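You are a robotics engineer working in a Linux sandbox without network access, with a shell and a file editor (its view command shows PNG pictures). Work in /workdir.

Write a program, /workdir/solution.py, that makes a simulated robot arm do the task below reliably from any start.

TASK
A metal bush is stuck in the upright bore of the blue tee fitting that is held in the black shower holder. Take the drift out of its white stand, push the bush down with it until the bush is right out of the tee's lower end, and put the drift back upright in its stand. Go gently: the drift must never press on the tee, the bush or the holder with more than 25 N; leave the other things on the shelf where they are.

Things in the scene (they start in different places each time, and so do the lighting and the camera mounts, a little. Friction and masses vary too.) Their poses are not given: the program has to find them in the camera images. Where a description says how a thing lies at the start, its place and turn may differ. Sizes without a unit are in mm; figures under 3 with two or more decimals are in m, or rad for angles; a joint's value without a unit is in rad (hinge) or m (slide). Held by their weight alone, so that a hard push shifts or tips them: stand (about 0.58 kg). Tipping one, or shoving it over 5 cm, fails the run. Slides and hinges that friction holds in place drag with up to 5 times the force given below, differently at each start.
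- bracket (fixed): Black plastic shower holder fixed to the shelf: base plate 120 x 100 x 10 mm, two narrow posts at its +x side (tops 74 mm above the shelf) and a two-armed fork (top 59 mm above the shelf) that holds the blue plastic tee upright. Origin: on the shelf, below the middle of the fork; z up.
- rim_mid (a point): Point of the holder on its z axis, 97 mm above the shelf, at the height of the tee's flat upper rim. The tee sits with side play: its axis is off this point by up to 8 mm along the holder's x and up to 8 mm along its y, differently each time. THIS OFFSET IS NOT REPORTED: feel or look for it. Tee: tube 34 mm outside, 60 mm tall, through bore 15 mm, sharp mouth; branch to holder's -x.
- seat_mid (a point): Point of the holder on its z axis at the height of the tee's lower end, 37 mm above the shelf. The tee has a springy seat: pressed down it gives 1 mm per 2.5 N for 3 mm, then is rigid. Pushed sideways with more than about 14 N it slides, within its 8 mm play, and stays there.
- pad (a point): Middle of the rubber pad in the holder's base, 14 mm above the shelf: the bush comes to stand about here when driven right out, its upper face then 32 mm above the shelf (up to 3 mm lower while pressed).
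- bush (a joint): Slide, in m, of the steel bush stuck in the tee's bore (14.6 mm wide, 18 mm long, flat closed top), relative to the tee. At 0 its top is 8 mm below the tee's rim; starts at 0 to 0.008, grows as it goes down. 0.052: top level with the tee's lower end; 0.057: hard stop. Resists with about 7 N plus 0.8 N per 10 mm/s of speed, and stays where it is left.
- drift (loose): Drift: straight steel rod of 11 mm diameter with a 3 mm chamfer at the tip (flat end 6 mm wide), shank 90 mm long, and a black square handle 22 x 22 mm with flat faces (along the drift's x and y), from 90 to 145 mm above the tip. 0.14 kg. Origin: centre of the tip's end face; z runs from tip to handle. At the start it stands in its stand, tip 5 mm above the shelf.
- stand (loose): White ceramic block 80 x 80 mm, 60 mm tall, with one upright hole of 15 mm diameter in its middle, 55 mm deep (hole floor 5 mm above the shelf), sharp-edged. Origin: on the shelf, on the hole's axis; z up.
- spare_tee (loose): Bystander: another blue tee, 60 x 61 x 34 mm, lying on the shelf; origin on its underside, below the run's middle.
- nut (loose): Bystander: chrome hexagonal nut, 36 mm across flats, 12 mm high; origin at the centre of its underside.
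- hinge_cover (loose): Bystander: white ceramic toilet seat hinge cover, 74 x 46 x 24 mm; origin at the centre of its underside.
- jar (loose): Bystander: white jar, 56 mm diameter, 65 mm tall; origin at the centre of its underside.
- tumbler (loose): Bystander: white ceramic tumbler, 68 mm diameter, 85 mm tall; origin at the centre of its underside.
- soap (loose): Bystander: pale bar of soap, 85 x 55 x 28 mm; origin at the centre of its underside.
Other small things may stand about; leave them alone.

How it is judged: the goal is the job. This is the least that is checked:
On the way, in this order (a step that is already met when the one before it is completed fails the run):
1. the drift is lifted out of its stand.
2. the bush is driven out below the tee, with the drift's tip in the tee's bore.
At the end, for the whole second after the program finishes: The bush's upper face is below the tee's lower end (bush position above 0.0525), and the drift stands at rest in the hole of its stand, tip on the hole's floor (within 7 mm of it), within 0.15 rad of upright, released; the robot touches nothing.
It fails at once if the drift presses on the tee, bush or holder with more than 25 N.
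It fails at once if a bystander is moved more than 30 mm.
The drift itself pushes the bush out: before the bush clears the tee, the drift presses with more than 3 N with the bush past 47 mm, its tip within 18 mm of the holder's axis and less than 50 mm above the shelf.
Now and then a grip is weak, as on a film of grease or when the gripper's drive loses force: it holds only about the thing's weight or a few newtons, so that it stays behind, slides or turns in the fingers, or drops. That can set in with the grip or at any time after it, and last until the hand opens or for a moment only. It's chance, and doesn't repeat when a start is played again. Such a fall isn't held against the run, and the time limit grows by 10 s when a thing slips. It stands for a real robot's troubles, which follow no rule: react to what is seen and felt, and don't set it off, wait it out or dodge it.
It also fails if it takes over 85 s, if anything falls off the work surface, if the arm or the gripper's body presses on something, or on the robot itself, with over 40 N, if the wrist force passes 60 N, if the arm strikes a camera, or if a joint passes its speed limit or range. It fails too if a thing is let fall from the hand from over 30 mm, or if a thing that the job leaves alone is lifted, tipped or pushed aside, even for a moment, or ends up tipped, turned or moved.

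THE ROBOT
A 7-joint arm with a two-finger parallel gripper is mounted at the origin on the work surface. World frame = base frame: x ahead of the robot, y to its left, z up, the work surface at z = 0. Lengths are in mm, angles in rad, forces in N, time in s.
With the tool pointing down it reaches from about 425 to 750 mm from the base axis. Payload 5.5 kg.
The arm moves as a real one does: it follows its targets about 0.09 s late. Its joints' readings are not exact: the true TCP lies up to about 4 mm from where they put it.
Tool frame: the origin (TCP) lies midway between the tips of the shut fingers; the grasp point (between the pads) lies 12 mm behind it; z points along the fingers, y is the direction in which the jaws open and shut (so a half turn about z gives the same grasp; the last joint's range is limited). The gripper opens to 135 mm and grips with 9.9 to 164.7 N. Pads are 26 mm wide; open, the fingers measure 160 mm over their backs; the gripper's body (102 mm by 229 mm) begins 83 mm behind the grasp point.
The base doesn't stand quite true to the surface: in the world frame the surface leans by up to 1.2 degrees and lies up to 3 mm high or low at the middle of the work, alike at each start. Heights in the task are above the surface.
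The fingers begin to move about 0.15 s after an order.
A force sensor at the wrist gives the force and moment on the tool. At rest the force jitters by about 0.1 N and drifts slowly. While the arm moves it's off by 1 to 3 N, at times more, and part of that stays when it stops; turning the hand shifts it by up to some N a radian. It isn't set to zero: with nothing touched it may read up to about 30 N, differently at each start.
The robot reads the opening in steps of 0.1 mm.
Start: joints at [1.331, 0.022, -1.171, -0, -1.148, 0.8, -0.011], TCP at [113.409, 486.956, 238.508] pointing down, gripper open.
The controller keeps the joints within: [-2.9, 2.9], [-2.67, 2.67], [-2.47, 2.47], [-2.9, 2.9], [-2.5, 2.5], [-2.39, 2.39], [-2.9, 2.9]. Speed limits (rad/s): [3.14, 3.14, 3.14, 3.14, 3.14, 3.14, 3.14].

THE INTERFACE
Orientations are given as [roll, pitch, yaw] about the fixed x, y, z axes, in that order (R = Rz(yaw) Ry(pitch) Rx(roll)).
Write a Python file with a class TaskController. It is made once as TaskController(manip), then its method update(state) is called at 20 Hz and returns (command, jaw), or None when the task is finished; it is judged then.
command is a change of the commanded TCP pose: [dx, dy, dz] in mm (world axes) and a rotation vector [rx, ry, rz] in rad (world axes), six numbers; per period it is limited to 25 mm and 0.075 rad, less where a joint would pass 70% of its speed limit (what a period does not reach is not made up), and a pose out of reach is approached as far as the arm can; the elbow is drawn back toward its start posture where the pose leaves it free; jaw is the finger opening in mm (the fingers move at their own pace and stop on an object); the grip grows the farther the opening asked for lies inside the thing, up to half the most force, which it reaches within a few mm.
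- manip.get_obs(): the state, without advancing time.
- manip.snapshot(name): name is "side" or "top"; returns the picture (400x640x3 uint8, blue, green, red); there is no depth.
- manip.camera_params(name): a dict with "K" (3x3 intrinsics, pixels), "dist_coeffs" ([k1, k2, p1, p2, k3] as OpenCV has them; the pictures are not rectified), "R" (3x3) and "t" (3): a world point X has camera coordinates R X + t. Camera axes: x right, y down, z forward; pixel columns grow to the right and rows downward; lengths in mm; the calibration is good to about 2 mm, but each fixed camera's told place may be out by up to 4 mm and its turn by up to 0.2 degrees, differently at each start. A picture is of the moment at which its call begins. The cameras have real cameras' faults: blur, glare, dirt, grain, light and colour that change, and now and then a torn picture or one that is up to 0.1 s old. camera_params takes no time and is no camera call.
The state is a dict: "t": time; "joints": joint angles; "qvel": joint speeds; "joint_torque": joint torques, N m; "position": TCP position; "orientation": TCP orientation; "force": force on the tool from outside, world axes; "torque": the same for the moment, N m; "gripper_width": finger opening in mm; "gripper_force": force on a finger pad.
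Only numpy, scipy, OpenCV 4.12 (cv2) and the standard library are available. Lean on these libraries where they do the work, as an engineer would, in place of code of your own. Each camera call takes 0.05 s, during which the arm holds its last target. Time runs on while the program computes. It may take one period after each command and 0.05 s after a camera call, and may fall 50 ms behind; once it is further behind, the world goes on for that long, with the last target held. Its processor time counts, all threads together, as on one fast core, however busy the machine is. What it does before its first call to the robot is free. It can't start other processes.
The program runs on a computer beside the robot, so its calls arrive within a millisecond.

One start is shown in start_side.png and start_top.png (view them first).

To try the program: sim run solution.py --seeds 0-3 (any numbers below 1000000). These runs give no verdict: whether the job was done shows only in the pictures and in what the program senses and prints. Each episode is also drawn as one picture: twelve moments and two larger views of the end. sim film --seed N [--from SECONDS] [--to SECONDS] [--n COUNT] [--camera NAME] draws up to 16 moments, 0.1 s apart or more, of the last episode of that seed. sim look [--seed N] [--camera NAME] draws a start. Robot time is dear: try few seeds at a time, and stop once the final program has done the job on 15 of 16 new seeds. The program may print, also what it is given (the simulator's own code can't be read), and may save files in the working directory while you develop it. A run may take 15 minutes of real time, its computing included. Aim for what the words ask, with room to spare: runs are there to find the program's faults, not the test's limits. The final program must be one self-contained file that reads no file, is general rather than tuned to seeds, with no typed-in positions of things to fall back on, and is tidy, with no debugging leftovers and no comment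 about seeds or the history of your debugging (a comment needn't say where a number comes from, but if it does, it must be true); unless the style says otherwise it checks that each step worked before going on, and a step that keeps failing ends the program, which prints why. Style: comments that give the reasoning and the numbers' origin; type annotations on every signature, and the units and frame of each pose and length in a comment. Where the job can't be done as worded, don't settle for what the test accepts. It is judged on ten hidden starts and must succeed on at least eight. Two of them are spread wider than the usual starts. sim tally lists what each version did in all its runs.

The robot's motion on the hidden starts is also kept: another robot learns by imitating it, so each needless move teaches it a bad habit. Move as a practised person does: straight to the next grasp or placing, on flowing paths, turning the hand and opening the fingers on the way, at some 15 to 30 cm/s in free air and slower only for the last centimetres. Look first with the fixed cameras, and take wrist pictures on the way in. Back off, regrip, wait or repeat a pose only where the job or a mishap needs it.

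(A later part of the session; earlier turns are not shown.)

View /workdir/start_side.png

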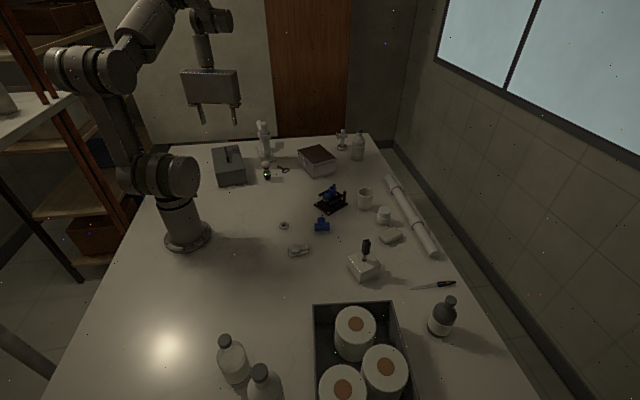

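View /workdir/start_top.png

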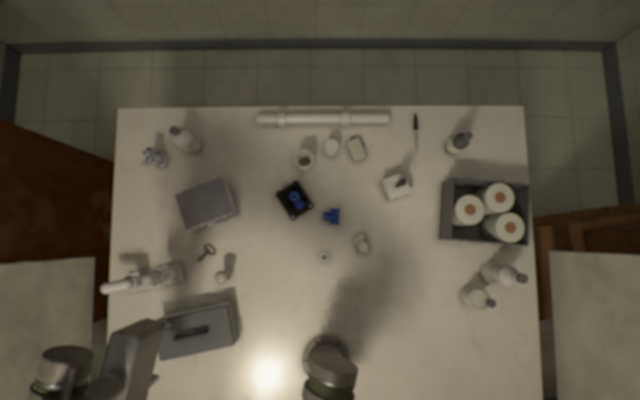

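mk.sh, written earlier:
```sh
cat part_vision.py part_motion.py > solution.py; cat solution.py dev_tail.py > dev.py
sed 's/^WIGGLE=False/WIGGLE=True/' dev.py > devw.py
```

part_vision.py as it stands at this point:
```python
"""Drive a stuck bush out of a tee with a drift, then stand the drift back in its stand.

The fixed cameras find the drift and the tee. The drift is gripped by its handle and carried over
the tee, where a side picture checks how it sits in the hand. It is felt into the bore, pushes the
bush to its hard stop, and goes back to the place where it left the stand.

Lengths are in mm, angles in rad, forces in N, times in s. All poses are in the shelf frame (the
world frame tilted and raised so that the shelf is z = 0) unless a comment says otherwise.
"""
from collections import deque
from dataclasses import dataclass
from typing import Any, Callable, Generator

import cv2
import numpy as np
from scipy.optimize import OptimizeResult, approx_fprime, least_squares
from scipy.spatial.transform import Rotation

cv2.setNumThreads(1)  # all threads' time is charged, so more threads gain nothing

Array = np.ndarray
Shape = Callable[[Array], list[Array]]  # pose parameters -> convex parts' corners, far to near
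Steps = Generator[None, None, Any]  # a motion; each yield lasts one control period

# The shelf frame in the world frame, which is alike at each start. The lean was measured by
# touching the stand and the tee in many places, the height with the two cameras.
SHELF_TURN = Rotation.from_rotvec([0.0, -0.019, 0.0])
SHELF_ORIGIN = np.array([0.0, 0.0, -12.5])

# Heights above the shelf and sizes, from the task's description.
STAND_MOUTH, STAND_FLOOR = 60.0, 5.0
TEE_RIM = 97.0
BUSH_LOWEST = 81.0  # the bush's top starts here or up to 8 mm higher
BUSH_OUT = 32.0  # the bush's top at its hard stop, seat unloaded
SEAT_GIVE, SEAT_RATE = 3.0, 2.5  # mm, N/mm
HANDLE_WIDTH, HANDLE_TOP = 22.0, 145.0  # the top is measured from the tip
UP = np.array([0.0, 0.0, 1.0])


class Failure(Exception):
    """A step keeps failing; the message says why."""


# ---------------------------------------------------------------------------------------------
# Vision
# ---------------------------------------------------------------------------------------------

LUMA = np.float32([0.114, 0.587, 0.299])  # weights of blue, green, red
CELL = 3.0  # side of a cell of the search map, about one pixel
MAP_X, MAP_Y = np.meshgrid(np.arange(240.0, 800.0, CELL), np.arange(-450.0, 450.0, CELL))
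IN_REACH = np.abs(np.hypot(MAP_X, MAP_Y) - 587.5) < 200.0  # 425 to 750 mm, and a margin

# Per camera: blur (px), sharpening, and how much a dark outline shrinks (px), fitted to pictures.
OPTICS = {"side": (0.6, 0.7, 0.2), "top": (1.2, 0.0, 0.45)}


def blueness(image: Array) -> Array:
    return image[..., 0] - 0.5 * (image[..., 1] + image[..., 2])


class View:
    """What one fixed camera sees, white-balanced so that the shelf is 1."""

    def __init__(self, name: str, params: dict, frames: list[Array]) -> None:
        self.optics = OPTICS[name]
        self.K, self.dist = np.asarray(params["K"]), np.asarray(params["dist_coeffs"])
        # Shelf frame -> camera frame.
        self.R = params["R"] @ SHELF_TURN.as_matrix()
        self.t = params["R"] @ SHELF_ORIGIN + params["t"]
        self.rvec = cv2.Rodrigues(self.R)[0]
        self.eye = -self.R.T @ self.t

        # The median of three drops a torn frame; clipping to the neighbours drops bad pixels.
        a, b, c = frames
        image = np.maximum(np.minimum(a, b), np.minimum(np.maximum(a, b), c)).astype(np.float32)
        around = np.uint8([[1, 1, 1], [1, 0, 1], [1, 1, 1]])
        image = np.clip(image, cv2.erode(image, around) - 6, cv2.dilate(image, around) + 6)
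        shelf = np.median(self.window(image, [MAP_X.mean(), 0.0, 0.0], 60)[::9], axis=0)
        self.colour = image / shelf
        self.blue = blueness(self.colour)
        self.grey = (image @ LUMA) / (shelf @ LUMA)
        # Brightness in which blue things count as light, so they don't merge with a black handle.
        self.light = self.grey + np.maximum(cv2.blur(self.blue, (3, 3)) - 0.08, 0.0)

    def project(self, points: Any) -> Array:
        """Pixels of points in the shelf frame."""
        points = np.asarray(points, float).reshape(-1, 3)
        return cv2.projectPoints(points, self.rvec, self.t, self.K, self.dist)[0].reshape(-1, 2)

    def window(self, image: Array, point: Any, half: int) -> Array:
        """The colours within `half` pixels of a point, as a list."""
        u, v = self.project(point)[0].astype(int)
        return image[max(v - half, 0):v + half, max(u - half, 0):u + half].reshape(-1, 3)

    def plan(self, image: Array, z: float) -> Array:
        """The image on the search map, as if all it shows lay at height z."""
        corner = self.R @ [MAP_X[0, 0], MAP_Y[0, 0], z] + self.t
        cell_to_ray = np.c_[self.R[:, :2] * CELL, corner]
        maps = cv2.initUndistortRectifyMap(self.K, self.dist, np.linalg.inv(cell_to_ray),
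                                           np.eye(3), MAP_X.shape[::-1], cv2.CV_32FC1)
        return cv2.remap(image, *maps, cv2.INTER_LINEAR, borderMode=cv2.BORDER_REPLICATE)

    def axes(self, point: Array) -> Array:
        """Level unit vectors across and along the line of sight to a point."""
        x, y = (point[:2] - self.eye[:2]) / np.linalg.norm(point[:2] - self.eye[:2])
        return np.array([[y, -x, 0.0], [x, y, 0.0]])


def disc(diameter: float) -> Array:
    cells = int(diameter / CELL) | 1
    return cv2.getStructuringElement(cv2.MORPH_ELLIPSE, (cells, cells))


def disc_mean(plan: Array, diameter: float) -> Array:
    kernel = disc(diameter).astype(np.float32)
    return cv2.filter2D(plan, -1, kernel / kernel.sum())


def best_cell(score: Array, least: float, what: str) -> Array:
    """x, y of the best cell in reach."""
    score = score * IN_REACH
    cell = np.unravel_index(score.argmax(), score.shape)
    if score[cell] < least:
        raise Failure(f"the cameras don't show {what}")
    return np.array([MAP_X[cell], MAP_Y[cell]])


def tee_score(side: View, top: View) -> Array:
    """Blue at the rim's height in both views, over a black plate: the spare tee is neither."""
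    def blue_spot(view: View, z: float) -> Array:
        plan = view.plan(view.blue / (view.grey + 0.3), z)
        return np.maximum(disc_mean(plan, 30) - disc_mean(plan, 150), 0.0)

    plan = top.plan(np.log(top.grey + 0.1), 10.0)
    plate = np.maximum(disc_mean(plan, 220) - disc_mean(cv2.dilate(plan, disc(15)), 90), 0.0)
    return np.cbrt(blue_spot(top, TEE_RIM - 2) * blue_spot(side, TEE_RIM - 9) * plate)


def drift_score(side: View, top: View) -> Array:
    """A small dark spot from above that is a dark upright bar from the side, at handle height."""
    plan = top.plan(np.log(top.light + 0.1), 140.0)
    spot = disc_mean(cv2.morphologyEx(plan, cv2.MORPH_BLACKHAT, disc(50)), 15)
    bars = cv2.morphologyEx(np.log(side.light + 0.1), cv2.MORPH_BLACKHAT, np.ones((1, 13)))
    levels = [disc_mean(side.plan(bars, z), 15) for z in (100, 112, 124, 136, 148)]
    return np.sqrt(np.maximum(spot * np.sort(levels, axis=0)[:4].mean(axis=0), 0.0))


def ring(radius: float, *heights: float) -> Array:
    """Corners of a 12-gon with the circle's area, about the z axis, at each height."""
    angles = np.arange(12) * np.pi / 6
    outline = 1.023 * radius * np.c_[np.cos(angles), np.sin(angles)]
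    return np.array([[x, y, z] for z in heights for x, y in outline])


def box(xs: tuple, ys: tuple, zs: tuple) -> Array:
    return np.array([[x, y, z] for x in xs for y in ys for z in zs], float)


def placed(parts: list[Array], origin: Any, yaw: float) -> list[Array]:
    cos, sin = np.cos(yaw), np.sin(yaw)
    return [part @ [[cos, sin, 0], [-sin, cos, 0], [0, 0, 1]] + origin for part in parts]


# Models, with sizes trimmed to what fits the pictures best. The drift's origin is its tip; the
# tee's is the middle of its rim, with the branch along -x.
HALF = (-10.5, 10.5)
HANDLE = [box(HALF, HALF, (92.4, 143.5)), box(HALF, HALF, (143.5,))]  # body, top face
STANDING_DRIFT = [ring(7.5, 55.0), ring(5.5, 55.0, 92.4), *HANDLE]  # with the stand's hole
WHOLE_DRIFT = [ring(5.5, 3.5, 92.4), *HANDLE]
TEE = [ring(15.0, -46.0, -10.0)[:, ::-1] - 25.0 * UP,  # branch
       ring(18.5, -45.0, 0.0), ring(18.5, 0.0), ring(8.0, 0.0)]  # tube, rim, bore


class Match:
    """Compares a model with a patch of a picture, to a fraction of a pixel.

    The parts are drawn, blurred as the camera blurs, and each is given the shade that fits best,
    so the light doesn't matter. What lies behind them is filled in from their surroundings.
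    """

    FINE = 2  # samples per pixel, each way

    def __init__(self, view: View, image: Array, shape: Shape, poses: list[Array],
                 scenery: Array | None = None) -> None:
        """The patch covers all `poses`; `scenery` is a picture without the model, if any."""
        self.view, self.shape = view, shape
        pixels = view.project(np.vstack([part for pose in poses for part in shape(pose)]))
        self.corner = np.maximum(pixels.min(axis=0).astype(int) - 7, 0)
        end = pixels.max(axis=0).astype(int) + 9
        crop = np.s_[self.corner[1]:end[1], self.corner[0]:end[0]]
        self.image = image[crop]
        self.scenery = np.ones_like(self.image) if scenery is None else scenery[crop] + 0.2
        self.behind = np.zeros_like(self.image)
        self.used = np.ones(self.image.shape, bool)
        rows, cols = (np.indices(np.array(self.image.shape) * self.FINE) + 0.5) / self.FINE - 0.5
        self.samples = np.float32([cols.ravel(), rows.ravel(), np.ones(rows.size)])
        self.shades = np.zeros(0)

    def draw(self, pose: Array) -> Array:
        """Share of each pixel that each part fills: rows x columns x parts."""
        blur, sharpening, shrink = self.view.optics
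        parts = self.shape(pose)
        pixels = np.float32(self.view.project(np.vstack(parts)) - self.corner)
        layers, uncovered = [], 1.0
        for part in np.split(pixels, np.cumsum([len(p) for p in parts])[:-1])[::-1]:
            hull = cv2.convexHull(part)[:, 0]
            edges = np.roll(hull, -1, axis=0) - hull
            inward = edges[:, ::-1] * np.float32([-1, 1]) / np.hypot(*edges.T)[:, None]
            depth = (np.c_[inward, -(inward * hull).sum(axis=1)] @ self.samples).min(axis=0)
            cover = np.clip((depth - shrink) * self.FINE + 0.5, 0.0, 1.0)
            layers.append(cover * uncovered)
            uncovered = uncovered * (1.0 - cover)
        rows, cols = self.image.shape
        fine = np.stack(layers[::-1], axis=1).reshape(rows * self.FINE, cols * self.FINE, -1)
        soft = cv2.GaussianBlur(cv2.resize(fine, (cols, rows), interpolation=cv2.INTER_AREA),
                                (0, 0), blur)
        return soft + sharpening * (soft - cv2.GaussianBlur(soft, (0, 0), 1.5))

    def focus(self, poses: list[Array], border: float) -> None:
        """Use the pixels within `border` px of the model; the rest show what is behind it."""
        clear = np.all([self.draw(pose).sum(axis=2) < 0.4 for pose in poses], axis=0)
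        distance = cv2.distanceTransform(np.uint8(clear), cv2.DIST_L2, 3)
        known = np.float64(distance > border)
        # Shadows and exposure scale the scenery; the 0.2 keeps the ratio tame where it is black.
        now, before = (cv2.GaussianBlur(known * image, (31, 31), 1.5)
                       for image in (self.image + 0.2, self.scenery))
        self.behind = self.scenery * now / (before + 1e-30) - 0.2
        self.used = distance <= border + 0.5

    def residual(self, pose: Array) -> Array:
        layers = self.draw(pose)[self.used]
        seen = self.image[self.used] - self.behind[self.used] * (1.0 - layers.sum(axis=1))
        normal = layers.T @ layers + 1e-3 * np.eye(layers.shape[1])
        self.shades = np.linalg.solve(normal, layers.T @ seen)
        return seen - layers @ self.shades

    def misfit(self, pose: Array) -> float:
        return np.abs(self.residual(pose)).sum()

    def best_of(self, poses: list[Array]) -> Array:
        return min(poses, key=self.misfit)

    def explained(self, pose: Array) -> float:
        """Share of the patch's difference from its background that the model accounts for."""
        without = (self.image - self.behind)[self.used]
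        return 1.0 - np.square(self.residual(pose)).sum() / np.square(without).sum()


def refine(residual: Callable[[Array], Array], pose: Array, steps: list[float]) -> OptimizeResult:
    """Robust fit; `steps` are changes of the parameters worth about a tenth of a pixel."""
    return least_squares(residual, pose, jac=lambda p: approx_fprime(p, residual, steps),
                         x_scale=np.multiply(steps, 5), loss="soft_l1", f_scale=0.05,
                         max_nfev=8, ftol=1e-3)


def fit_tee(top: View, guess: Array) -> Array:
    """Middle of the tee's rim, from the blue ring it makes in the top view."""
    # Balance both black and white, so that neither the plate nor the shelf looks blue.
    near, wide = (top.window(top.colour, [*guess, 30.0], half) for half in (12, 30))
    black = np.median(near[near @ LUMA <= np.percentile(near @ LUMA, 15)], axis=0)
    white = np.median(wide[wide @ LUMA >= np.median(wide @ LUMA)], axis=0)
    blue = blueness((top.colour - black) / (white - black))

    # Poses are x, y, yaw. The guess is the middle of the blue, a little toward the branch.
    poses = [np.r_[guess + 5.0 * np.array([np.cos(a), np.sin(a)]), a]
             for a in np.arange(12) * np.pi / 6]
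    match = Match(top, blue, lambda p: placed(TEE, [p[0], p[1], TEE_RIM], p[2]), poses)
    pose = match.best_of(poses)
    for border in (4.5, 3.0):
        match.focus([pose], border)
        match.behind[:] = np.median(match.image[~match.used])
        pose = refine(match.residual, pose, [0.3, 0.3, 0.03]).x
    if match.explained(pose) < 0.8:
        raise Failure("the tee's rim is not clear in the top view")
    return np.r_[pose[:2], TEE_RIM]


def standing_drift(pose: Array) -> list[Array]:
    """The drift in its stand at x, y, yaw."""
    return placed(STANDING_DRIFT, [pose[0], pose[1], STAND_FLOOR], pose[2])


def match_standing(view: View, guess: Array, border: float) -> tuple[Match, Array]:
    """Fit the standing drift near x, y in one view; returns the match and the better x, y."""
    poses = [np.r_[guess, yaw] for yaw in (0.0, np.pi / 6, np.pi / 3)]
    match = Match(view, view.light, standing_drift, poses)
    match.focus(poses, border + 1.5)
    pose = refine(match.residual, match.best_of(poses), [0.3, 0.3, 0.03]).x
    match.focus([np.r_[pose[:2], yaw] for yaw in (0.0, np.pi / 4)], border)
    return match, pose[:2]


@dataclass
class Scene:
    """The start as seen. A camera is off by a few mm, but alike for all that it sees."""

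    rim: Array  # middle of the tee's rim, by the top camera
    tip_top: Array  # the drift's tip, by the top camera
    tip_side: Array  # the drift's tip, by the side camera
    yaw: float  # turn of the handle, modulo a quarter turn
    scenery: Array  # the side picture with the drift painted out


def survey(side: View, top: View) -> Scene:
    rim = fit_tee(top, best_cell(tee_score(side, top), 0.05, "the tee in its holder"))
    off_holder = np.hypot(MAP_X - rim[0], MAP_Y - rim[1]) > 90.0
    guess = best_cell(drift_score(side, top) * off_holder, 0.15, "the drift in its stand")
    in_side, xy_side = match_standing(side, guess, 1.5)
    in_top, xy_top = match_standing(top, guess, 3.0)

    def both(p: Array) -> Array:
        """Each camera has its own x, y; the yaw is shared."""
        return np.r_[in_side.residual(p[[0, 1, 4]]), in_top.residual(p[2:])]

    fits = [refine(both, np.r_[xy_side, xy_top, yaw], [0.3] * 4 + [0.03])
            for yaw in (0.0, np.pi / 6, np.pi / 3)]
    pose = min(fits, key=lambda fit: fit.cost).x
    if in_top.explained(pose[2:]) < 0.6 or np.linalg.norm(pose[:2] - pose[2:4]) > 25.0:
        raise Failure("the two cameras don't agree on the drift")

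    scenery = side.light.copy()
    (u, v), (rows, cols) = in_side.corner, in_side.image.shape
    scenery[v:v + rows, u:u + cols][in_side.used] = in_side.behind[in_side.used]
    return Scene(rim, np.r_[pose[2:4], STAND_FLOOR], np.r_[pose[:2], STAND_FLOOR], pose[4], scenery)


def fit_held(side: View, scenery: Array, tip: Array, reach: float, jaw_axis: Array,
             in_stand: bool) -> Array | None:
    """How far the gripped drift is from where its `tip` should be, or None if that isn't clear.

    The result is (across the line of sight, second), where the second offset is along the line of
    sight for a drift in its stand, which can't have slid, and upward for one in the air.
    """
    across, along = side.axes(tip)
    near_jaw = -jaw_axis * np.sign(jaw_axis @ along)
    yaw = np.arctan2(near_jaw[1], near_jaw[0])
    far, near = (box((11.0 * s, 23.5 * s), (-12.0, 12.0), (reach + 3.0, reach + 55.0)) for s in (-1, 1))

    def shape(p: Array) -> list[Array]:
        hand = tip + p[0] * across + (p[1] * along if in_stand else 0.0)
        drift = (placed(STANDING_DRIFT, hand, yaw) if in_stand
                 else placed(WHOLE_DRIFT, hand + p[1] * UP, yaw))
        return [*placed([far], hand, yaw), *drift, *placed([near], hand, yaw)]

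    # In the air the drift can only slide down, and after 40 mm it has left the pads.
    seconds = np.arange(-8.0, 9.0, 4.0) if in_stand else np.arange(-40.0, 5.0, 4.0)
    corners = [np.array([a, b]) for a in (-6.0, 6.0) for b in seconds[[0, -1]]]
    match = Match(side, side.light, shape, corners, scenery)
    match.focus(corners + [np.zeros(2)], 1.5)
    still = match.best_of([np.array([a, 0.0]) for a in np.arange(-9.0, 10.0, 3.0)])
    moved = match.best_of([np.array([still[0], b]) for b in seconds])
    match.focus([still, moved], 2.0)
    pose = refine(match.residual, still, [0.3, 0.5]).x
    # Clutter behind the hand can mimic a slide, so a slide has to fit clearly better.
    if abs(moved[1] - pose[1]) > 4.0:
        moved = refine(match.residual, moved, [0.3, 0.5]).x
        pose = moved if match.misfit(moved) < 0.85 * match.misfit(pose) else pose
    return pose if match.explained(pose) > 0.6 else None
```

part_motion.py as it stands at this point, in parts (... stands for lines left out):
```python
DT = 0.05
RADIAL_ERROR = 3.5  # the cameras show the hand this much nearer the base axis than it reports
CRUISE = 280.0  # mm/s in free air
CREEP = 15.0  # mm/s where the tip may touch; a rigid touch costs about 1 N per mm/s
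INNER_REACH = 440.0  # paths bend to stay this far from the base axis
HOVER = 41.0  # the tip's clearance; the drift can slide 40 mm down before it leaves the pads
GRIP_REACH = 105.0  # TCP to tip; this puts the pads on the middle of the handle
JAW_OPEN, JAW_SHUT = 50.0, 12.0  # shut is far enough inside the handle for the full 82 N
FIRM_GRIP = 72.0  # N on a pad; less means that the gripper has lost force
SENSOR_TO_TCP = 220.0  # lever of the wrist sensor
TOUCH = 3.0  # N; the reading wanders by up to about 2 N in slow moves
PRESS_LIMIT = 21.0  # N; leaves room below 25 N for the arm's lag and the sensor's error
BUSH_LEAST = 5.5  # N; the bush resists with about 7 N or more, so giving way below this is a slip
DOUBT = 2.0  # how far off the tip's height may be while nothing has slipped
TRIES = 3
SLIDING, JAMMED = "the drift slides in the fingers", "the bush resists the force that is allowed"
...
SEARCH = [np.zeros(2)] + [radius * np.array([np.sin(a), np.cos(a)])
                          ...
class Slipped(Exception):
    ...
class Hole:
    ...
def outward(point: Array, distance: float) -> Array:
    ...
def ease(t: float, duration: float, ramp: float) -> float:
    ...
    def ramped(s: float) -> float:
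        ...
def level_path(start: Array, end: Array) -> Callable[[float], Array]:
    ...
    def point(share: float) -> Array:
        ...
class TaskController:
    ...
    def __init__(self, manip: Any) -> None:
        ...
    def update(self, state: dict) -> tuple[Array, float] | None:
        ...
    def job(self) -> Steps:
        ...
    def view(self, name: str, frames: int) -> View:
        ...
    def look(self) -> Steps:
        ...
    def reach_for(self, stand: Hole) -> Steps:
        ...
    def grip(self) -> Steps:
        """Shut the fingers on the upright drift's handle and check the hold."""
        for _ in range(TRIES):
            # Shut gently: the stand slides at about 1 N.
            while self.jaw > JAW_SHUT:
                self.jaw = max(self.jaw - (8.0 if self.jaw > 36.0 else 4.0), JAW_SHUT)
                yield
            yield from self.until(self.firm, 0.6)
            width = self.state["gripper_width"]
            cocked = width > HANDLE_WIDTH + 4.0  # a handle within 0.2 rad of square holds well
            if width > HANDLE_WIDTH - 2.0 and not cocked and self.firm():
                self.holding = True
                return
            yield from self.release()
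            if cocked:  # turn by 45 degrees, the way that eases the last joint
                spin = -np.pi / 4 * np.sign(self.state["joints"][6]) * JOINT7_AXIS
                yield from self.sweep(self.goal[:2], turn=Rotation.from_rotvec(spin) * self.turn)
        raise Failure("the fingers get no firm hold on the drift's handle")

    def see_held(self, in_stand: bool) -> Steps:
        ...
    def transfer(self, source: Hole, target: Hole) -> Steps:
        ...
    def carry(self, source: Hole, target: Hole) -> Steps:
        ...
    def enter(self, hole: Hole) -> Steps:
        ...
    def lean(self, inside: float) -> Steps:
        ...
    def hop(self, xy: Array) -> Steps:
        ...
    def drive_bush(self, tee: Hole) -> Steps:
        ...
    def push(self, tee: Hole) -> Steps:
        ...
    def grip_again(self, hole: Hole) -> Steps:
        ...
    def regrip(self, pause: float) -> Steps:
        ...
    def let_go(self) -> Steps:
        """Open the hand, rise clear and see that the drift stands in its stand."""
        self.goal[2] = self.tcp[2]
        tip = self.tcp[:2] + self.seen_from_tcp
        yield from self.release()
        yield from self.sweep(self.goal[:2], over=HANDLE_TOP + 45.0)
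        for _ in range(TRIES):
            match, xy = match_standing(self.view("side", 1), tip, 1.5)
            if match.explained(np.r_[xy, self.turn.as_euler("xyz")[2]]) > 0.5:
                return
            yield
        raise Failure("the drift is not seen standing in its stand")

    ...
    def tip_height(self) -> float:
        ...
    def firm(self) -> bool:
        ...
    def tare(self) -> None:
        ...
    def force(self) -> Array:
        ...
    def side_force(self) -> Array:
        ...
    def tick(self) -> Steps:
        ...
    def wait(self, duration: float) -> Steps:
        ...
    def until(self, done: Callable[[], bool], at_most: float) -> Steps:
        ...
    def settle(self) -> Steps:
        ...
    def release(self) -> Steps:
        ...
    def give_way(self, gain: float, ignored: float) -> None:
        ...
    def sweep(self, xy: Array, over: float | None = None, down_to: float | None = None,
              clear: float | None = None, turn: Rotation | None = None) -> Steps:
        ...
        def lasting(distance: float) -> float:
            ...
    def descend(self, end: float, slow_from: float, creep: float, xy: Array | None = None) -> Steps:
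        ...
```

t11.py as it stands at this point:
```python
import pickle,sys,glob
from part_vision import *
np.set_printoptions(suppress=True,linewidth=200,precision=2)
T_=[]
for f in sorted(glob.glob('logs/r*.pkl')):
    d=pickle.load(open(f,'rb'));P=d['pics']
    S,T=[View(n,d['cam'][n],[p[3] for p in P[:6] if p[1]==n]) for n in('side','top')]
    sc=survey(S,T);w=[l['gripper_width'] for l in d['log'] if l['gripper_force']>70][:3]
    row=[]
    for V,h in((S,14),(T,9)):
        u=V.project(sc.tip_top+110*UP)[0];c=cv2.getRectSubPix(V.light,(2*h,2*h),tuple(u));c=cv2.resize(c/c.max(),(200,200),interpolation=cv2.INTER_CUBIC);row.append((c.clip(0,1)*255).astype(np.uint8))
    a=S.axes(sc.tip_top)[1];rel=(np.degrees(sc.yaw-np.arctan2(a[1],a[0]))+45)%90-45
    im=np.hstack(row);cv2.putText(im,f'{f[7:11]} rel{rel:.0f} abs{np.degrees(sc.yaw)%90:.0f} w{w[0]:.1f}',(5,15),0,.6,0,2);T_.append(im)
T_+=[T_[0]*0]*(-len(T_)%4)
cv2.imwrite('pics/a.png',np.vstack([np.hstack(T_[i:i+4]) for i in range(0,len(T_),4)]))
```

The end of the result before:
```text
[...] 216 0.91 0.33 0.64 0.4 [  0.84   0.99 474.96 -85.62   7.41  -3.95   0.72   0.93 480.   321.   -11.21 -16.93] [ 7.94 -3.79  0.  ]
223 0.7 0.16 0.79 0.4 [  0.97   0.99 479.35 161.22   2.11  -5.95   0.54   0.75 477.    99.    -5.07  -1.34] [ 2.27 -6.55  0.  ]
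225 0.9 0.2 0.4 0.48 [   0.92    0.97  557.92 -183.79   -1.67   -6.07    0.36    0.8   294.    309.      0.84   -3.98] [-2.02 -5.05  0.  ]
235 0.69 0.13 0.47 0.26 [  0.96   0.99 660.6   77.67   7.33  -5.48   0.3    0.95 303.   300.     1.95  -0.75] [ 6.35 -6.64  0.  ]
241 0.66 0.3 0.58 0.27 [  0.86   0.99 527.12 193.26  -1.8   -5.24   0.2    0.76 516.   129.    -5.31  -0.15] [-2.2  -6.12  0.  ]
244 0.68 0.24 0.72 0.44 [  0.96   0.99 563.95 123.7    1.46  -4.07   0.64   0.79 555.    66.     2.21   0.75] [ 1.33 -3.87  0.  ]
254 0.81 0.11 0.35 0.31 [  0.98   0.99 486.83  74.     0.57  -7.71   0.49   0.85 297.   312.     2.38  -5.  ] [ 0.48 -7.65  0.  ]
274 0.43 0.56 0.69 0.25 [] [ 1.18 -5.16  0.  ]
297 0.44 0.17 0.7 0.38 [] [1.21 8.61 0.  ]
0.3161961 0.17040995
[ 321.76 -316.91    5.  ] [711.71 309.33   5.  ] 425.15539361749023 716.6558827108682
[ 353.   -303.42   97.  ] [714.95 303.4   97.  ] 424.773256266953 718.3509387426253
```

```bash
cd /workdir; python3 - <<'E'
def rep(a,b):
    global s
    assert s.count(a)==1,(s.count(a),a)
    s=s.replace(a,b)
s=open('part_vision.py').read()
a=s.index("def best_cell(");b=s.index("def tee_score(")
s=s[:a]+'''def peaks(score: Array, least: float, what: str) -> list[Array]:
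    """x, y of the best cell in reach, and of up to two rivals that score nearly as well."""
    score = score * IN_REACH
    if score.max() < least:
        raise Failure(f"the cameras don't show {what}")
    found, rival = [], 0.7 * score.max()
    while len(found) < 3 and score.max() > rival:
        cell = np.unravel_index(score.argmax(), score.shape)
        found.append(np.array([MAP_X[cell], MAP_Y[cell]]))
        score = score * (np.hypot(MAP_X - MAP_X[cell], MAP_Y - MAP_Y[cell]) > 50.0)
    return found


'''+s[b:]
rep('''def match_standing(view: View, guess: Array, border: float) -> tuple[Match, Array]:
    """Fit the standing drift near x, y in one view; returns the match and the better x, y."""
    poses = [np.r_[guess, yaw] for yaw in (0.0, np.pi / 6, np.pi / 3)]
''','''def match_standing(view: View, guess: Array) -> tuple[Match, Array, float]:
    """Fit the standing drift near x, y in one view: the match, a better x, y, the share explained."""
    poses = [np.r_[guess, yaw] for yaw in HANDLE_YAWS]
    border = 2.5 * view.optics[0]  # px; as far as the blur spreads
''')
rep("    return match, pose[:2]\n","    return match, pose[:2], match.explained(pose)\n")
rep("TEE = [ring(15.0","HANDLE_YAWS = (0.0, np.pi / 6, np.pi / 3)  # starts for a fit; a square repeats every 90 degrees\nTEE = [ring(15.0")
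rep('''best_cell(tee_score(side, top), 0.05, "the tee in its holder"))''','''peaks(tee_score(side, top), 0.05, "the tee in its holder")[0])''')
rep('''    guess = best_cell(drift_score(side, top) * off_holder, 0.15, "the drift in its stand")
    in_side, xy_side = match_standing(side, guess, 1.5)
    in_top, xy_top = match_standing(top, guess, 3.0)
''','''    candidates = [(match_standing(side, guess), match_standing(top, guess))
                  for guess in peaks(drift_score(side, top) * off_holder, 0.12, "the drift")]
    (in_side, xy_side, _), (in_top, xy_top, _) = max(candidates, key=lambda c: c[0][2] * c[1][2])
''')
rep('''            for yaw in (0.0, np.pi / 6, np.pi / 3)]
    pose = min''','''            for yaw in HANDLE_YAWS]
    pose = min''')
open('part_vision.py','w').write(s)
s=open('part_motion.py').read()
rep('''-np.pi / 4 * np.sign(self.state["joints"][6]) * JOINT7_AXIS''','''np.copysign(np.pi / 4, self.state["joints"][6]) * UP''')
rep('''            match, xy = match_standing(self.view("side", 1), tip, 1.5)
            if match.explained(np.r_[xy, self.turn.as_euler("xyz")[2]]) > 0.5:''','''            _, xy, explained = match_standing(self.view("side", 1), tip)
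            if explained > 0.6 and np.linalg.norm(xy - tip) < 20.0:''')
open('part_motion.py','w').write(s)
E
sh mk.sh; cat > t12.py <<'E'
import pickle,glob
from multiprocessing import Pool
from part_vision import *
np.set_printoptions(suppress=True,linewidth=200,precision=2)
D=pickle.load(open('set.pkl','rb'))
def job(k):
    d=D[k];S,T=[View(n,d['cam'][n],(d[n]*3)[:3]) for n in('side','top')]
    try: sc=survey(S,T)
    except Failure as e: return k,str(e)
    return k,np.linalg.norm(sc.tip_top[:2]-peaks(drift_score(S,T)*(np.hypot(MAP_X-sc.rim[0],MAP_Y-sc.rim[1])>90),0,'')[0])
print([r for r in Pool(4).map(job,sorted(D)) if isinstance(r[1],str) or r[1]>12])
# final check: true place in the last picture, and the same place in a picture with the stand empty
sh=lambda w:SHELF_TURN.inv().apply(w-SHELF_ORIGIN)
for f in sorted(glob.glob('logs/r*.pkl')):
    d=pickle.load(open(f,'rb'));P=d['pics']
    if 'aim' not in d['notes'] or len(P)<10: continue
    S,T=[View(n,d['cam'][n],[p[3] for p in P[:6] if p[1]==n]) for n in('side','top')];tip=survey(S,T).tip_side[:2];o=[]
    for p in(P[-1],P[7]):
        m,xy,e=match_standing(View('side',d['cam']['side'],[p[3]]*3),tip);o+=[e,np.linalg.norm(xy-tip),m.shades[2]/np.median(m.behind[m.used])]
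    print(np.array(o))
E
OMP_NUM_THREADS=1 python3 t12.py; cat part_motion.py
```

```text
[]
[ 0.94 10.19  0.43  0.72  5.03  1.01]
[ 0.78 11.5   1.14  0.08  6.55  0.75]
[0.91 1.65 0.48 0.32 1.55 0.99]
[0.96 5.59 0.39 0.68 3.26 0.99]
[0.97 6.9  0.32 0.82 0.45 1.  ]
[0.96 3.19 0.38 0.33 6.27 0.8 ]
[0.98 4.94 0.3  0.56 3.37 1.  ]
[0.94 2.31 0.34 0.79 0.45 1.  ]
[0.95 3.41 0.23 0.36 7.84 0.93]
[0.97 6.16 0.35 0.58 0.7  1.01]
[0.95 7.   0.3  0.79 1.85 1.  ]
[0.97 5.56 0.28 0.41 4.08 0.99]
[0.86 3.76 0.34 0.75 0.73 1.  ]
[0.95 4.82 0.32 0.77 0.65 1.  ]
[0.96 2.84 0.31 0.28 1.63 1.  ]
[0.97 3.41 0.24 0.16 4.25 1.01]
[0.91 5.24 0.4  0.33 1.67 0.76]
[0.97 6.44 0.34 0.49 1.02 0.97]


# ---------------------------------------------------------------------------------------------
# Motion
# ---------------------------------------------------------------------------------------------

DT = 0.05
RADIAL_ERROR = 3.5  # the cameras show the hand this much nearer the base axis than it reports
CRUISE = 280.0  # mm/s in free air
CREEP = 15.0  # mm/s where the tip may touch; a rigid touch costs about 1 N per mm/s
INNER_REACH = 440.0  # paths bend to stay this far from the base axis
HOVER = 41.0  # the tip's clearance; the drift can slide 40 mm down before it leaves the pads
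GRIP_REACH = 105.0  # TCP to tip; this puts the pads on the middle of the handle
JAW_OPEN, JAW_SHUT = 50.0, 12.0  # shut is far enough inside the handle for the full 82 N
FIRM_GRIP = 72.0  # N on a pad; less means that the gripper has lost force
SENSOR_TO_TCP = 220.0  # lever of the wrist sensor
TOUCH = 3.0  # N; the reading wanders by up to about 2 N in slow moves
PRESS_LIMIT = 21.0  # N; leaves room below 25 N for the arm's lag and the sensor's error
BUSH_LEAST = 5.5  # N; the bush resists with about 7 N or more, so giving way below this is a slip
DOUBT = 2.0  # how far off the tip's height may be while nothing has slipped
TRIES = 3
SLIDING, JAMMED = "the drift slides in the fingers", "the bush resists the force that is allowed"

# Where to try for a hole, from the aim: across the side camera's view and along it. The tip's
# chamfer finds a hole from 4.5 mm away, so places 6.5 mm apart leave no gap. The aim is least
# sure along the view.
SEARCH = [np.zeros(2)] + [radius * np.array([np.sin(a), np.cos(a)])
                          for radius, angles in ((6.0, (0, 180, 60, 240, 120, 300)),
                                                 (11.0, (0, 180, 30, 210, 150, 330)),
                                                 (11.0, (60, 240, 120, 300, 90, 270)))
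                          for a in np.radians(angles)]


class Slipped(Exception):
    """The handle is no longer between the pads."""


@dataclass
class Hole:
    """The stand's hole or the tee's bore."""

    name: str
    xy: Array  # where the TCP is when the drift's tip is on the hole's axis
    mouth: float  # height of the mouth
    floor: float  # height at which the tip rests in it


def outward(point: Array, distance: float) -> Array:
    """The point moved level, away from the base axis."""
    return point + distance * np.r_[point[:2], 0.0] / np.linalg.norm(point[:2])


def ease(t: float, duration: float, ramp: float) -> float:
    """Share of a move done at time t: speed rises smoothly for `ramp` s, holds, and falls."""
    ramp = min(ramp, duration / 2)

    def ramped(s: float) -> float:
        u = np.clip(s / ramp, 0.0, 1.0)
        return ramp * (u ** 3 - u ** 4 / 2) + max(s - ramp, 0.0)

    t = min(t, duration)
    return (ramped(t) - ramped(t - duration + ramp)) / (duration - ramp)


def level_path(start: Array, end: Array) -> Callable[[float], Array]:
    """Share done -> x, y: a straight line, bowed outward only if it passes too near the base."""
    shares = np.linspace(0.1, 0.9, 17)
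    radii = np.linalg.norm(start + shares[:, None] * (end - start), axis=1)
    least = min(INNER_REACH, np.linalg.norm(start), np.linalg.norm(end))
    bow = max(np.max((least - radii) / (4 * shares * (1 - shares))), 0.0)

    def point(share: float) -> Array:
        xy = start + share * (end - start)
        return xy * (1.0 + bow * 4 * share * (1 - share) / np.linalg.norm(xy))

    return point


class TaskController:
    """Runs the job as a generator that is advanced once a period."""

    def __init__(self, manip: Any) -> None:
        self.manip = manip
        self.steps = self.job()
        self.state: dict = {}
        self.tcp = np.zeros(3)  # measured TCP
        self.goal = np.zeros(3)  # commanded TCP
        self.turn = Rotation.identity()  # commanded orientation
        self.jaw = 135.0
        self.reach = GRIP_REACH  # TCP to the held drift's tip
        self.doubt = DOUBT
        self.holding = False
        self.wrenches: deque[Array] = deque(maxlen=3)  # last forces (N) and moments (N m)
        self.zero = np.zeros(6)

    def update(self, state: dict) -> tuple[Array, float] | None:
        to_shelf = SHELF_TURN.inv()
        self.tcp = outward(to_shelf.apply(state["position"] - SHELF_ORIGIN), -RADIAL_ERROR)
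        self.wrenches.append(to_shelf.apply([state["force"], state["torque"]]).ravel())
        if not self.state:
            self.goal = self.tcp.copy()
            self.turn = to_shelf * Rotation.from_euler("xyz", state["orientation"])
        self.state = state
        goal, turn = self.goal.copy(), self.turn
        try:
            next(self.steps)
        except StopIteration:
            return None
        except Failure as failure:
            print(f"Stopped: {failure}.")
            return None
        change = [outward(self.goal, RADIAL_ERROR) - outward(goal, RADIAL_ERROR),
                  (self.turn * turn.inv()).as_rotvec()]
        return SHELF_TURN.apply(change).ravel(), self.jaw

    # ----- the job -----

    def job(self) -> Steps:
        scene = self.scene = yield from self.look()
        # The side camera is as good as the top one across its view, and poorer along it.
        axes = self.side.axes(scene.tip_side)
        tip = scene.tip_top + ([0.5, 0.25] * (axes @ (scene.tip_side - scene.tip_top))) @ axes
        stand = Hole("stand", tip[:2], STAND_MOUTH, STAND_FLOOR)
        yield from self.reach_for(stand)
        yield from self.grip()

        # The tee is aimed at from the drift, so the errors of the cameras and the arm cancel;
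        # what counts is only how far the fingers have pushed the drift in centring it.
        self.seen_from_tcp = scene.tip_side[:2] - self.tcp[:2]
        aim = self.tcp[:2] + (scene.rim - scene.tip_top)[:2]
        seen = yield from self.see_held(in_stand=True)
        jaw_axis = self.turn.apply([0.0, 1.0, 0.0])
        # Along the pads the handle may only have leaned, with the tip left where it was.
        pushed = (seen @ axes @ jaw_axis) * jaw_axis[:2]
        self.seen_from_tcp += (seen @ axes)[:2]
        tee = Hole("tee", aim - pushed, TEE_RIM, BUSH_LOWEST)

        hole, bush_out = stand, False  # the hole that the tip is in
        for _ in range(TRIES + 1):
            try:
                if not bush_out:
                    if hole is stand:
                        yield from self.transfer(stand, tee)
                    yield from self.drive_bush(tee)
                    bush_out = True
                yield from self.transfer(tee, stand)
                yield from self.descend(stand.floor - 6.0 - self.doubt, stand.floor + self.doubt, 7.0)
                break
            except Slipped:
                hole = min(stand, tee, key=lambda h: np.linalg.norm(h.xy - self.tcp[:2]))
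            if np.linalg.norm(hole.xy - self.tcp[:2]) > 25.0:
                raise Failure("the drift fell out of the hand on the way")
            print(f"The drift slipped out of the fingers at the {hole.name}.")
            if bush_out and hole is stand:
                break
            yield from self.grip_again(hole)
        else:
            raise Failure("the drift keeps slipping out of the fingers")
        yield from self.let_go()
        print("Done: the bush is at its stop and the drift is back in its stand.")

    def view(self, name: str, frames: int) -> View:
        pictures = [self.manip.snapshot(name) for _ in range(frames)]
        return View(name, self.manip.camera_params(name), (pictures * 3)[:3])

    def look(self) -> Steps:
        for attempt in range(TRIES):
            self.side = self.view("side", 3)
            try:
                return survey(self.side, self.view("top", 3))
            except Failure:
                if attempt == TRIES - 1:
                    raise
            yield

    def reach_for(self, stand: Hole) -> Steps:
        """One sweep to the handle, turning and narrowing the hand on the way."""
        # Of the handle's four faces, take the pair that needs least turning of the hand, unless
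        # the last joint, which makes up for the base's swing, would come near its end.
        yaw_now = self.turn.as_euler("xyz")[2]
        swing = min(np.arctan2(p[1], p[0]) for p in (stand.xy, self.scene.rim))
        swing -= np.arctan2(self.tcp[1], self.tcp[0])
        middle = min(yaw_now + 0.1, yaw_now + swing + 2.6 - np.pi / 4)
        yaw = middle + (self.scene.yaw - middle + np.pi / 4) % (np.pi / 2) - np.pi / 4
        self.jaw = JAW_OPEN
        yield from self.sweep(stand.xy, over=HANDLE_TOP + 45.0, down_to=stand.floor + GRIP_REACH,
                              turn=Rotation.from_euler("xyz", [np.pi, 0.0, yaw]))
        yield from self.settle()

    def grip(self) -> Steps:
        """Shut the fingers on the upright drift's handle and check the hold."""
        for _ in range(TRIES):
            # Shut gently: the stand slides at about 1 N.
            while self.jaw > JAW_SHUT:
                self.jaw = max(self.jaw - (8.0 if self.jaw > 36.0 else 4.0), JAW_SHUT)
                yield
            yield from self.until(self.firm, 0.6)
            width = self.state["gripper_width"]
            cocked = width > HANDLE_WIDTH + 4.0  # a handle within 0.2 rad of square holds well
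            if width > HANDLE_WIDTH - 2.0 and not cocked and self.firm():
                self.holding = True
                return
            yield from self.release()
            if cocked:  # turn by 45 degrees, the way that eases the last joint
                spin = np.copysign(np.pi / 4, self.state["joints"][6]) * UP
                yield from self.sweep(self.goal[:2], turn=Rotation.from_rotvec(spin) * self.turn)
        raise Failure("the fingers get no firm hold on the drift's handle")

    def see_held(self, in_stand: bool) -> Steps:
        """Offsets of the drift from where it should be (see fit_held); none if it can't be seen."""
        for _ in range(2):
            yield from self.tick()
            tip = np.r_[self.tcp[:2] + self.seen_from_tcp, STAND_FLOOR if in_stand else self.tip_height()]
            seen = fit_held(self.view("side", 1), self.scene.scenery, tip, self.reach,
                            self.turn.apply([0.0, 1.0, 0.0]), in_stand)
            if seen is not None:
                return seen
        return np.zeros(2)

    def transfer(self, source: Hole, target: Hole) -> Steps:
        """Take the drift from one hole and put its tip in the other."""
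        for attempt in range(1, TRIES + 1):
            if (yield from self.carry(source, target)):
                break
            print(f"The grip has lost force; gripping again in the {source.name}.")
            yield from self.regrip(0.1 * attempt)
        else:
            raise Failure("the gripper keeps losing force")

        aside, up = yield from self.see_held(in_stand=False)
        if up < -6.0:  # less than this is within the picture's error
            print(f"The drift has slid about {-up:.0f} mm down in the fingers.")
            self.reach, self.doubt = self.reach - up, 12.0
        # The way back into the stand is known by feel, unless the drift has turned in the fingers.
        if target.name == "tee" or abs(aside) > 3.0:
            target.xy = target.xy - 0.6 * aside * self.side.axes(target.xy)[0, :2]
        yield from self.enter(target)

    def carry(self, source: Hole, target: Hole) -> Steps:
        """Up, over and to rest above the target in one flow; False if the grip fails at once."""
        seat = self.tcp[2]
        for _ in self.sweep(target.xy, over=TEE_RIM + HOVER + self.reach,
                            down_to=target.mouth + HOVER + self.reach,
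                            clear=source.mouth + self.reach + 15.0):
            if self.tcp[2] < seat + 4.0 and not self.firm():
                return False
            if self.tip_height() < source.mouth - 3.0:
                source.xy = self.tcp[:2].copy()  # the stand may be nudged until the tip is out
            yield
        yield from self.settle()
        return True

    def enter(self, hole: Hole) -> Steps:
        """Feel the tip into a hole; after a landing beside it, hop to the next place."""
        axes = self.side.axes(hole.xy)[:, :2]
        inside = hole.mouth - 3.5 - self.doubt  # below a pressed rim; if in no doubt, above the bush
        self.tare()
        for offset in SEARCH:
            xy = hole.xy + offset @ axes
            if offset.any() and not (yield from self.hop(xy)):
                break
            touched = yield from self.descend(inside, hole.mouth + self.doubt, CREEP, xy)
            if not touched or (yield from self.lean(inside)):
                break
        else:
            raise Failure(f"the drift's tip can't find the hole of the {hole.name}")
        hole.xy = self.tcp[:2].copy()

    def lean(self, inside: float) -> Steps:
        """Press lightly and give way: on its chamfer the tip slides in. Returns whether it did."""
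        for period in range(40):
            push = self.force()[2]
            self.give_way(5.0, 0.3)
            self.goal[2] -= np.clip(2.0 * (5.0 - push), -6.0, 8.0) * DT
            yield from self.tick()
            if self.tip_height() < inside:
                return True
            if period >= 5 and push > TOUCH and np.linalg.norm(self.side_force()) < 0.3 * push:
                break
        return False

    def hop(self, xy: Array) -> Steps:
        """Lift the tip just clear and move it to x, y. False if a wall shows it is in the hole."""
        start = self.tcp.copy()
        for _ in self.sweep(xy, over=start[2] + 4.5, clear=start[2] + 4.0):
            yield
            if self.force()[2] < 2.0 and np.linalg.norm(self.side_force()) > 3.0:
                yield from self.sweep(start[:2])
                return False
        yield from self.settle()
        return True

    def drive_bush(self, tee: Hole) -> Steps:
        """Push the bush to its hard stop, mending a weak grip or a jam on the way."""
        for attempt in range(1, TRIES + 2):
            try:
                trouble = yield from self.push(tee)
            except Slipped:  # the hand has run down past the handle
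                tee.floor = max(self.tcp[2] - 72.0, BUSH_OUT)
                raise
            self.goal[2] = self.tcp[2] + 1.0
            if trouble is None:
                tee.floor = BUSH_OUT
                self.reach, self.doubt = self.tcp[2] - (BUSH_OUT - SEAT_GIVE), DOUBT
                return
            print(f"Pushing stopped: {trouble}.")
            if trouble == SLIDING:
                yield from self.regrip(0.1 * attempt)
                tee.floor -= 1.5  # the bush may have gone on for one more period
                self.reach = self.tcp[2] - tee.floor
                continue
            yield from self.sweep(self.goal[:2], over=self.goal[2] + 7.0)
            yield from self.settle()
            if tee.floor > BUSH_LOWEST - 2.0:  # what never moved may have been the rim
                self.reach, self.doubt = self.reach - (TEE_RIM - BUSH_LOWEST), DOUBT
                yield from self.enter(tee)
        raise Failure(trouble)

    def push(self, tee: Hole) -> Steps:
        """Push down until the hard stop is felt. Returns None then, or else the trouble.

        Heights count from the first touch, with the bush taken to be as low as it can be
        (`tee.floor`, kept up to date). So the stop never comes early, wherever the handle is held.
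        """
        speed, height = CREEP, self.tip_height()
        drags: list[float] = []  # the bush's friction, without its 0.8 N per 10 mm/s
        met = firm_at = None  # tip heights: on meeting the bush, and when last pushing it firmly
        while True:
            push = self.force()[2]
            sunk = np.clip(push / SEAT_RATE, 0.0, SEAT_GIVE)
            friction = push - 0.08 * max(height - self.tip_height(), 0.0) / DT
            drag = np.median(drags[-20:]) if drags else 0.0
            if met is None and push > 2.0:
                met = firm_at = tee.floor - sunk
                self.reach = self.tcp[2] - met
            elif push < 1.0 and not drags:  # it was only a brush with the wall
                met = None
            height = self.tip_height()
            pushing = friction > max(BUSH_LEAST, 0.65 * drag)
            if pushing:
                firm_at, tee.floor = height, min(tee.floor, height + sunk)

            # The stop comes with the seat pressed down; the arm is about 0.2 s behind.
            to_slow = height - 0.2 * speed - (BUSH_OUT - SEAT_GIVE + 0.5)
            if to_slow < 1.0 and push > min(drag + 3.5 if drags else np.inf, PRESS_LIMIT - 1.0):
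                return None
            if np.linalg.norm(self.force()) > PRESS_LIMIT:
                return JAMMED
            if self.tcp[2] < TEE_RIM + 8.0:
                raise Slipped
            if met is None and height < tee.floor - 20.0:
                return SLIDING
            if met is not None and (not self.firm() or firm_at - height > 3.5):
                return SLIDING

            if pushing and met - height > SEAT_GIVE:
                drags.append(friction)
            # A rigid stop adds up to 1 N per mm/s before the arm responds.
            slow = np.clip(PRESS_LIMIT - drag - 2.5, 1.5, 6.0)
            if drags:
                wanted = min(25.0, np.sqrt(slow ** 2 + 150.0 * max(to_slow, 0.0)), 5.0 * (PRESS_LIMIT - push))
            else:
                wanted = min(CREEP if to_slow > 5.0 else slow, PRESS_LIMIT - 1.5 - push)
            speed = np.clip(wanted, 1.5, speed + 4.0)
            self.goal[2] -= speed * DT
            self.give_way(2.0, 0.7)
            yield from self.tick()

    def grip_again(self, hole: Hole) -> Steps:
        """Go back to the handle of a drift that was left standing in a hole."""
        yield from self.release()
        self.reach, self.doubt = GRIP_REACH, DOUBT
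        yield from self.sweep(hole.xy, down_to=hole.floor + GRIP_REACH)
        yield from self.settle()
        yield from self.grip()

    def regrip(self, pause: float) -> Steps:
        """Open and shut again before the drift, standing on its flat end, can lean over."""
        self.goal[2] = self.tcp[2] + 1.0
        self.jaw = HANDLE_WIDTH + 8.0
        yield from self.wait(pause)
        self.jaw = JAW_SHUT
        yield from self.wait(0.3)
        yield from self.until(self.firm, 0.4)

    def let_go(self) -> Steps:
        """Open the hand, rise clear and see that the drift stands in its stand."""
        self.goal[2] = self.tcp[2]
        tip = self.tcp[:2] + self.seen_from_tcp
        yield from self.release()
        yield from self.sweep(self.goal[:2], over=HANDLE_TOP + 45.0)
        for _ in range(TRIES):
            _, xy, explained = match_standing(self.view("side", 1), tip)
            if explained > 0.6 and np.linalg.norm(xy - tip) < 20.0:
                return
            yield
        raise Failure("the drift is not seen standing in its stand")

    # ----- senses -----

    def tip_height(self) -> float:
        return self.tcp[2] - self.reach

    def firm(self) -> bool:
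        return self.state["gripper_force"] > FIRM_GRIP

    def tare(self) -> None:
        self.zero = np.mean(self.wrenches, axis=0)

    def force(self) -> Array:
        """Force on the drift since the last tare."""
        return (self.wrenches[-1] - self.zero)[:3]

    def side_force(self) -> Array:
        """Level force (x, y) on the tip, from the moment, which is far less noisy."""
        moment = (self.wrenches[-1] - self.zero)[3:]
        return 1000.0 * np.array([-moment[1], moment[0]]) / (SENSOR_TO_TCP + self.reach)

    # ----- moves -----

    def tick(self) -> Steps:
        yield
        if self.holding and self.state["gripper_width"] < HANDLE_WIDTH - 4.0:
            self.holding = False
            raise Slipped

    def wait(self, duration: float) -> Steps:
        for _ in range(round(duration / DT)):
            yield from self.tick()

    def until(self, done: Callable[[], bool], at_most: float) -> Steps:
        for _ in range(round(at_most / DT)):
            if done():
                return
            yield from self.tick()

    def settle(self) -> Steps:
        """Let the arm catch up with its target."""
        yield from self.wait(0.1)
        yield from self.until(lambda: np.linalg.norm(self.goal - self.tcp) < 1.6, 0.4)

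    def release(self) -> Steps:
        self.holding = False
        self.jaw = JAW_OPEN
        yield from self.until(lambda: self.state["gripper_width"] > JAW_OPEN - 10.0, 1.0)

    def give_way(self, gain: float, ignored: float) -> None:
        """Move with the side force, at `gain` mm/s per N above `ignored` N."""
        force = self.side_force()
        size = np.linalg.norm(force)
        if size > ignored:
            self.goal[:2] += force / size * min(gain * (size - ignored), 8.0) * DT

    def sweep(self, xy: Array, over: float | None = None, down_to: float | None = None,
              clear: float | None = None, turn: Rotation | None = None) -> Steps:
        """Move the TCP to x, y by way of height `over`, and on down to `down_to`, in one flow.

        With `clear`, the hand first rises straight until the TCP has passed that height.
        """
        start, turn_from = self.goal.copy(), self.turn
        over = start[2] if over is None else over
        down_to = over if down_to is None else down_to
        spin = np.zeros(3) if turn is None else (turn * turn_from.inv()).as_rotvec()
        path = level_path(start[:2], xy)

        def lasting(distance: float) -> float:
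            """Short moves are all ramp; long ones cruise between ramps of 0.6 s."""
            return max(0.095 * np.sqrt(abs(distance)), abs(distance) / CRUISE + 0.6 * (abs(distance) > 160), DT)

        level_time = max(lasting(np.linalg.norm(xy - start[:2])), 1.5 * np.linalg.norm(spin))
        rise_time, fall_time, level_start = lasting(over - start[2]), lasting(over - down_to), 0.0
        if clear is None:
            rise_time = max(rise_time, level_time)
        else:
            while start[2] + (over - start[2]) * ease(level_start, rise_time, 0.6) < min(clear, over - 0.1):
                level_start += DT
        # The fall starts early: its first 35 mm overlap with the last few mm of the level move.
        fall_start = max(level_start + level_time - 0.45, 0.0)
        end = max(rise_time, level_start + level_time, fall_start + fall_time)
        for t in np.arange(DT, end + DT, DT):
            share = ease(t - level_start, level_time, 0.6)
            z = (start[2] + (over - start[2]) * ease(t, rise_time, 0.6)
                 + (down_to - over) * ease(t - fall_start, fall_time, 0.6))
            self.goal = np.r_[path(share), z]
            self.turn = Rotation.from_rotvec(share * spin) * turn_from
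            yield from self.tick()

    def descend(self, end: float, slow_from: float, creep: float, xy: Array | None = None) -> Steps:
        """Lower the tip toward height `end`, at `creep` mm/s from height `slow_from` on.

        Steers to x, y while above that height. Returns whether the tip touched something.
        """
        speed = creep
        while self.tip_height() > end:
            to_slow = max(self.tip_height() - 0.2 * speed - slow_from, 0.0)
            if self.force()[2] > TOUCH + (1.5 if to_slow > 0.0 else 0.0):
                self.goal[2] = max(self.goal[2], self.tcp[2] - 1.0)
                if to_slow > 0.0:  # earlier than expected: a real touch outlasts the arm's jolt
                    yield from self.wait(0.3)
                    speed = 0.0
                if to_slow == 0.0 or self.force()[2] > 2.0:
                    return True
            # Speed changes by 250 mm/s^2 at most, which costs under 1 N of false reading.
            speed = min(speed + 250.0 * DT, 90.0, np.sqrt(creep ** 2 + 300.0 * to_slow))
            self.goal[2] -= speed * DT
            if xy is not None and to_slow > 0.0:
                self.goal[:2] += 0.4 * (xy - self.goal[:2])
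            else:
                self.give_way(4.0, 0.4)
            yield from self.tick()
        return False
```

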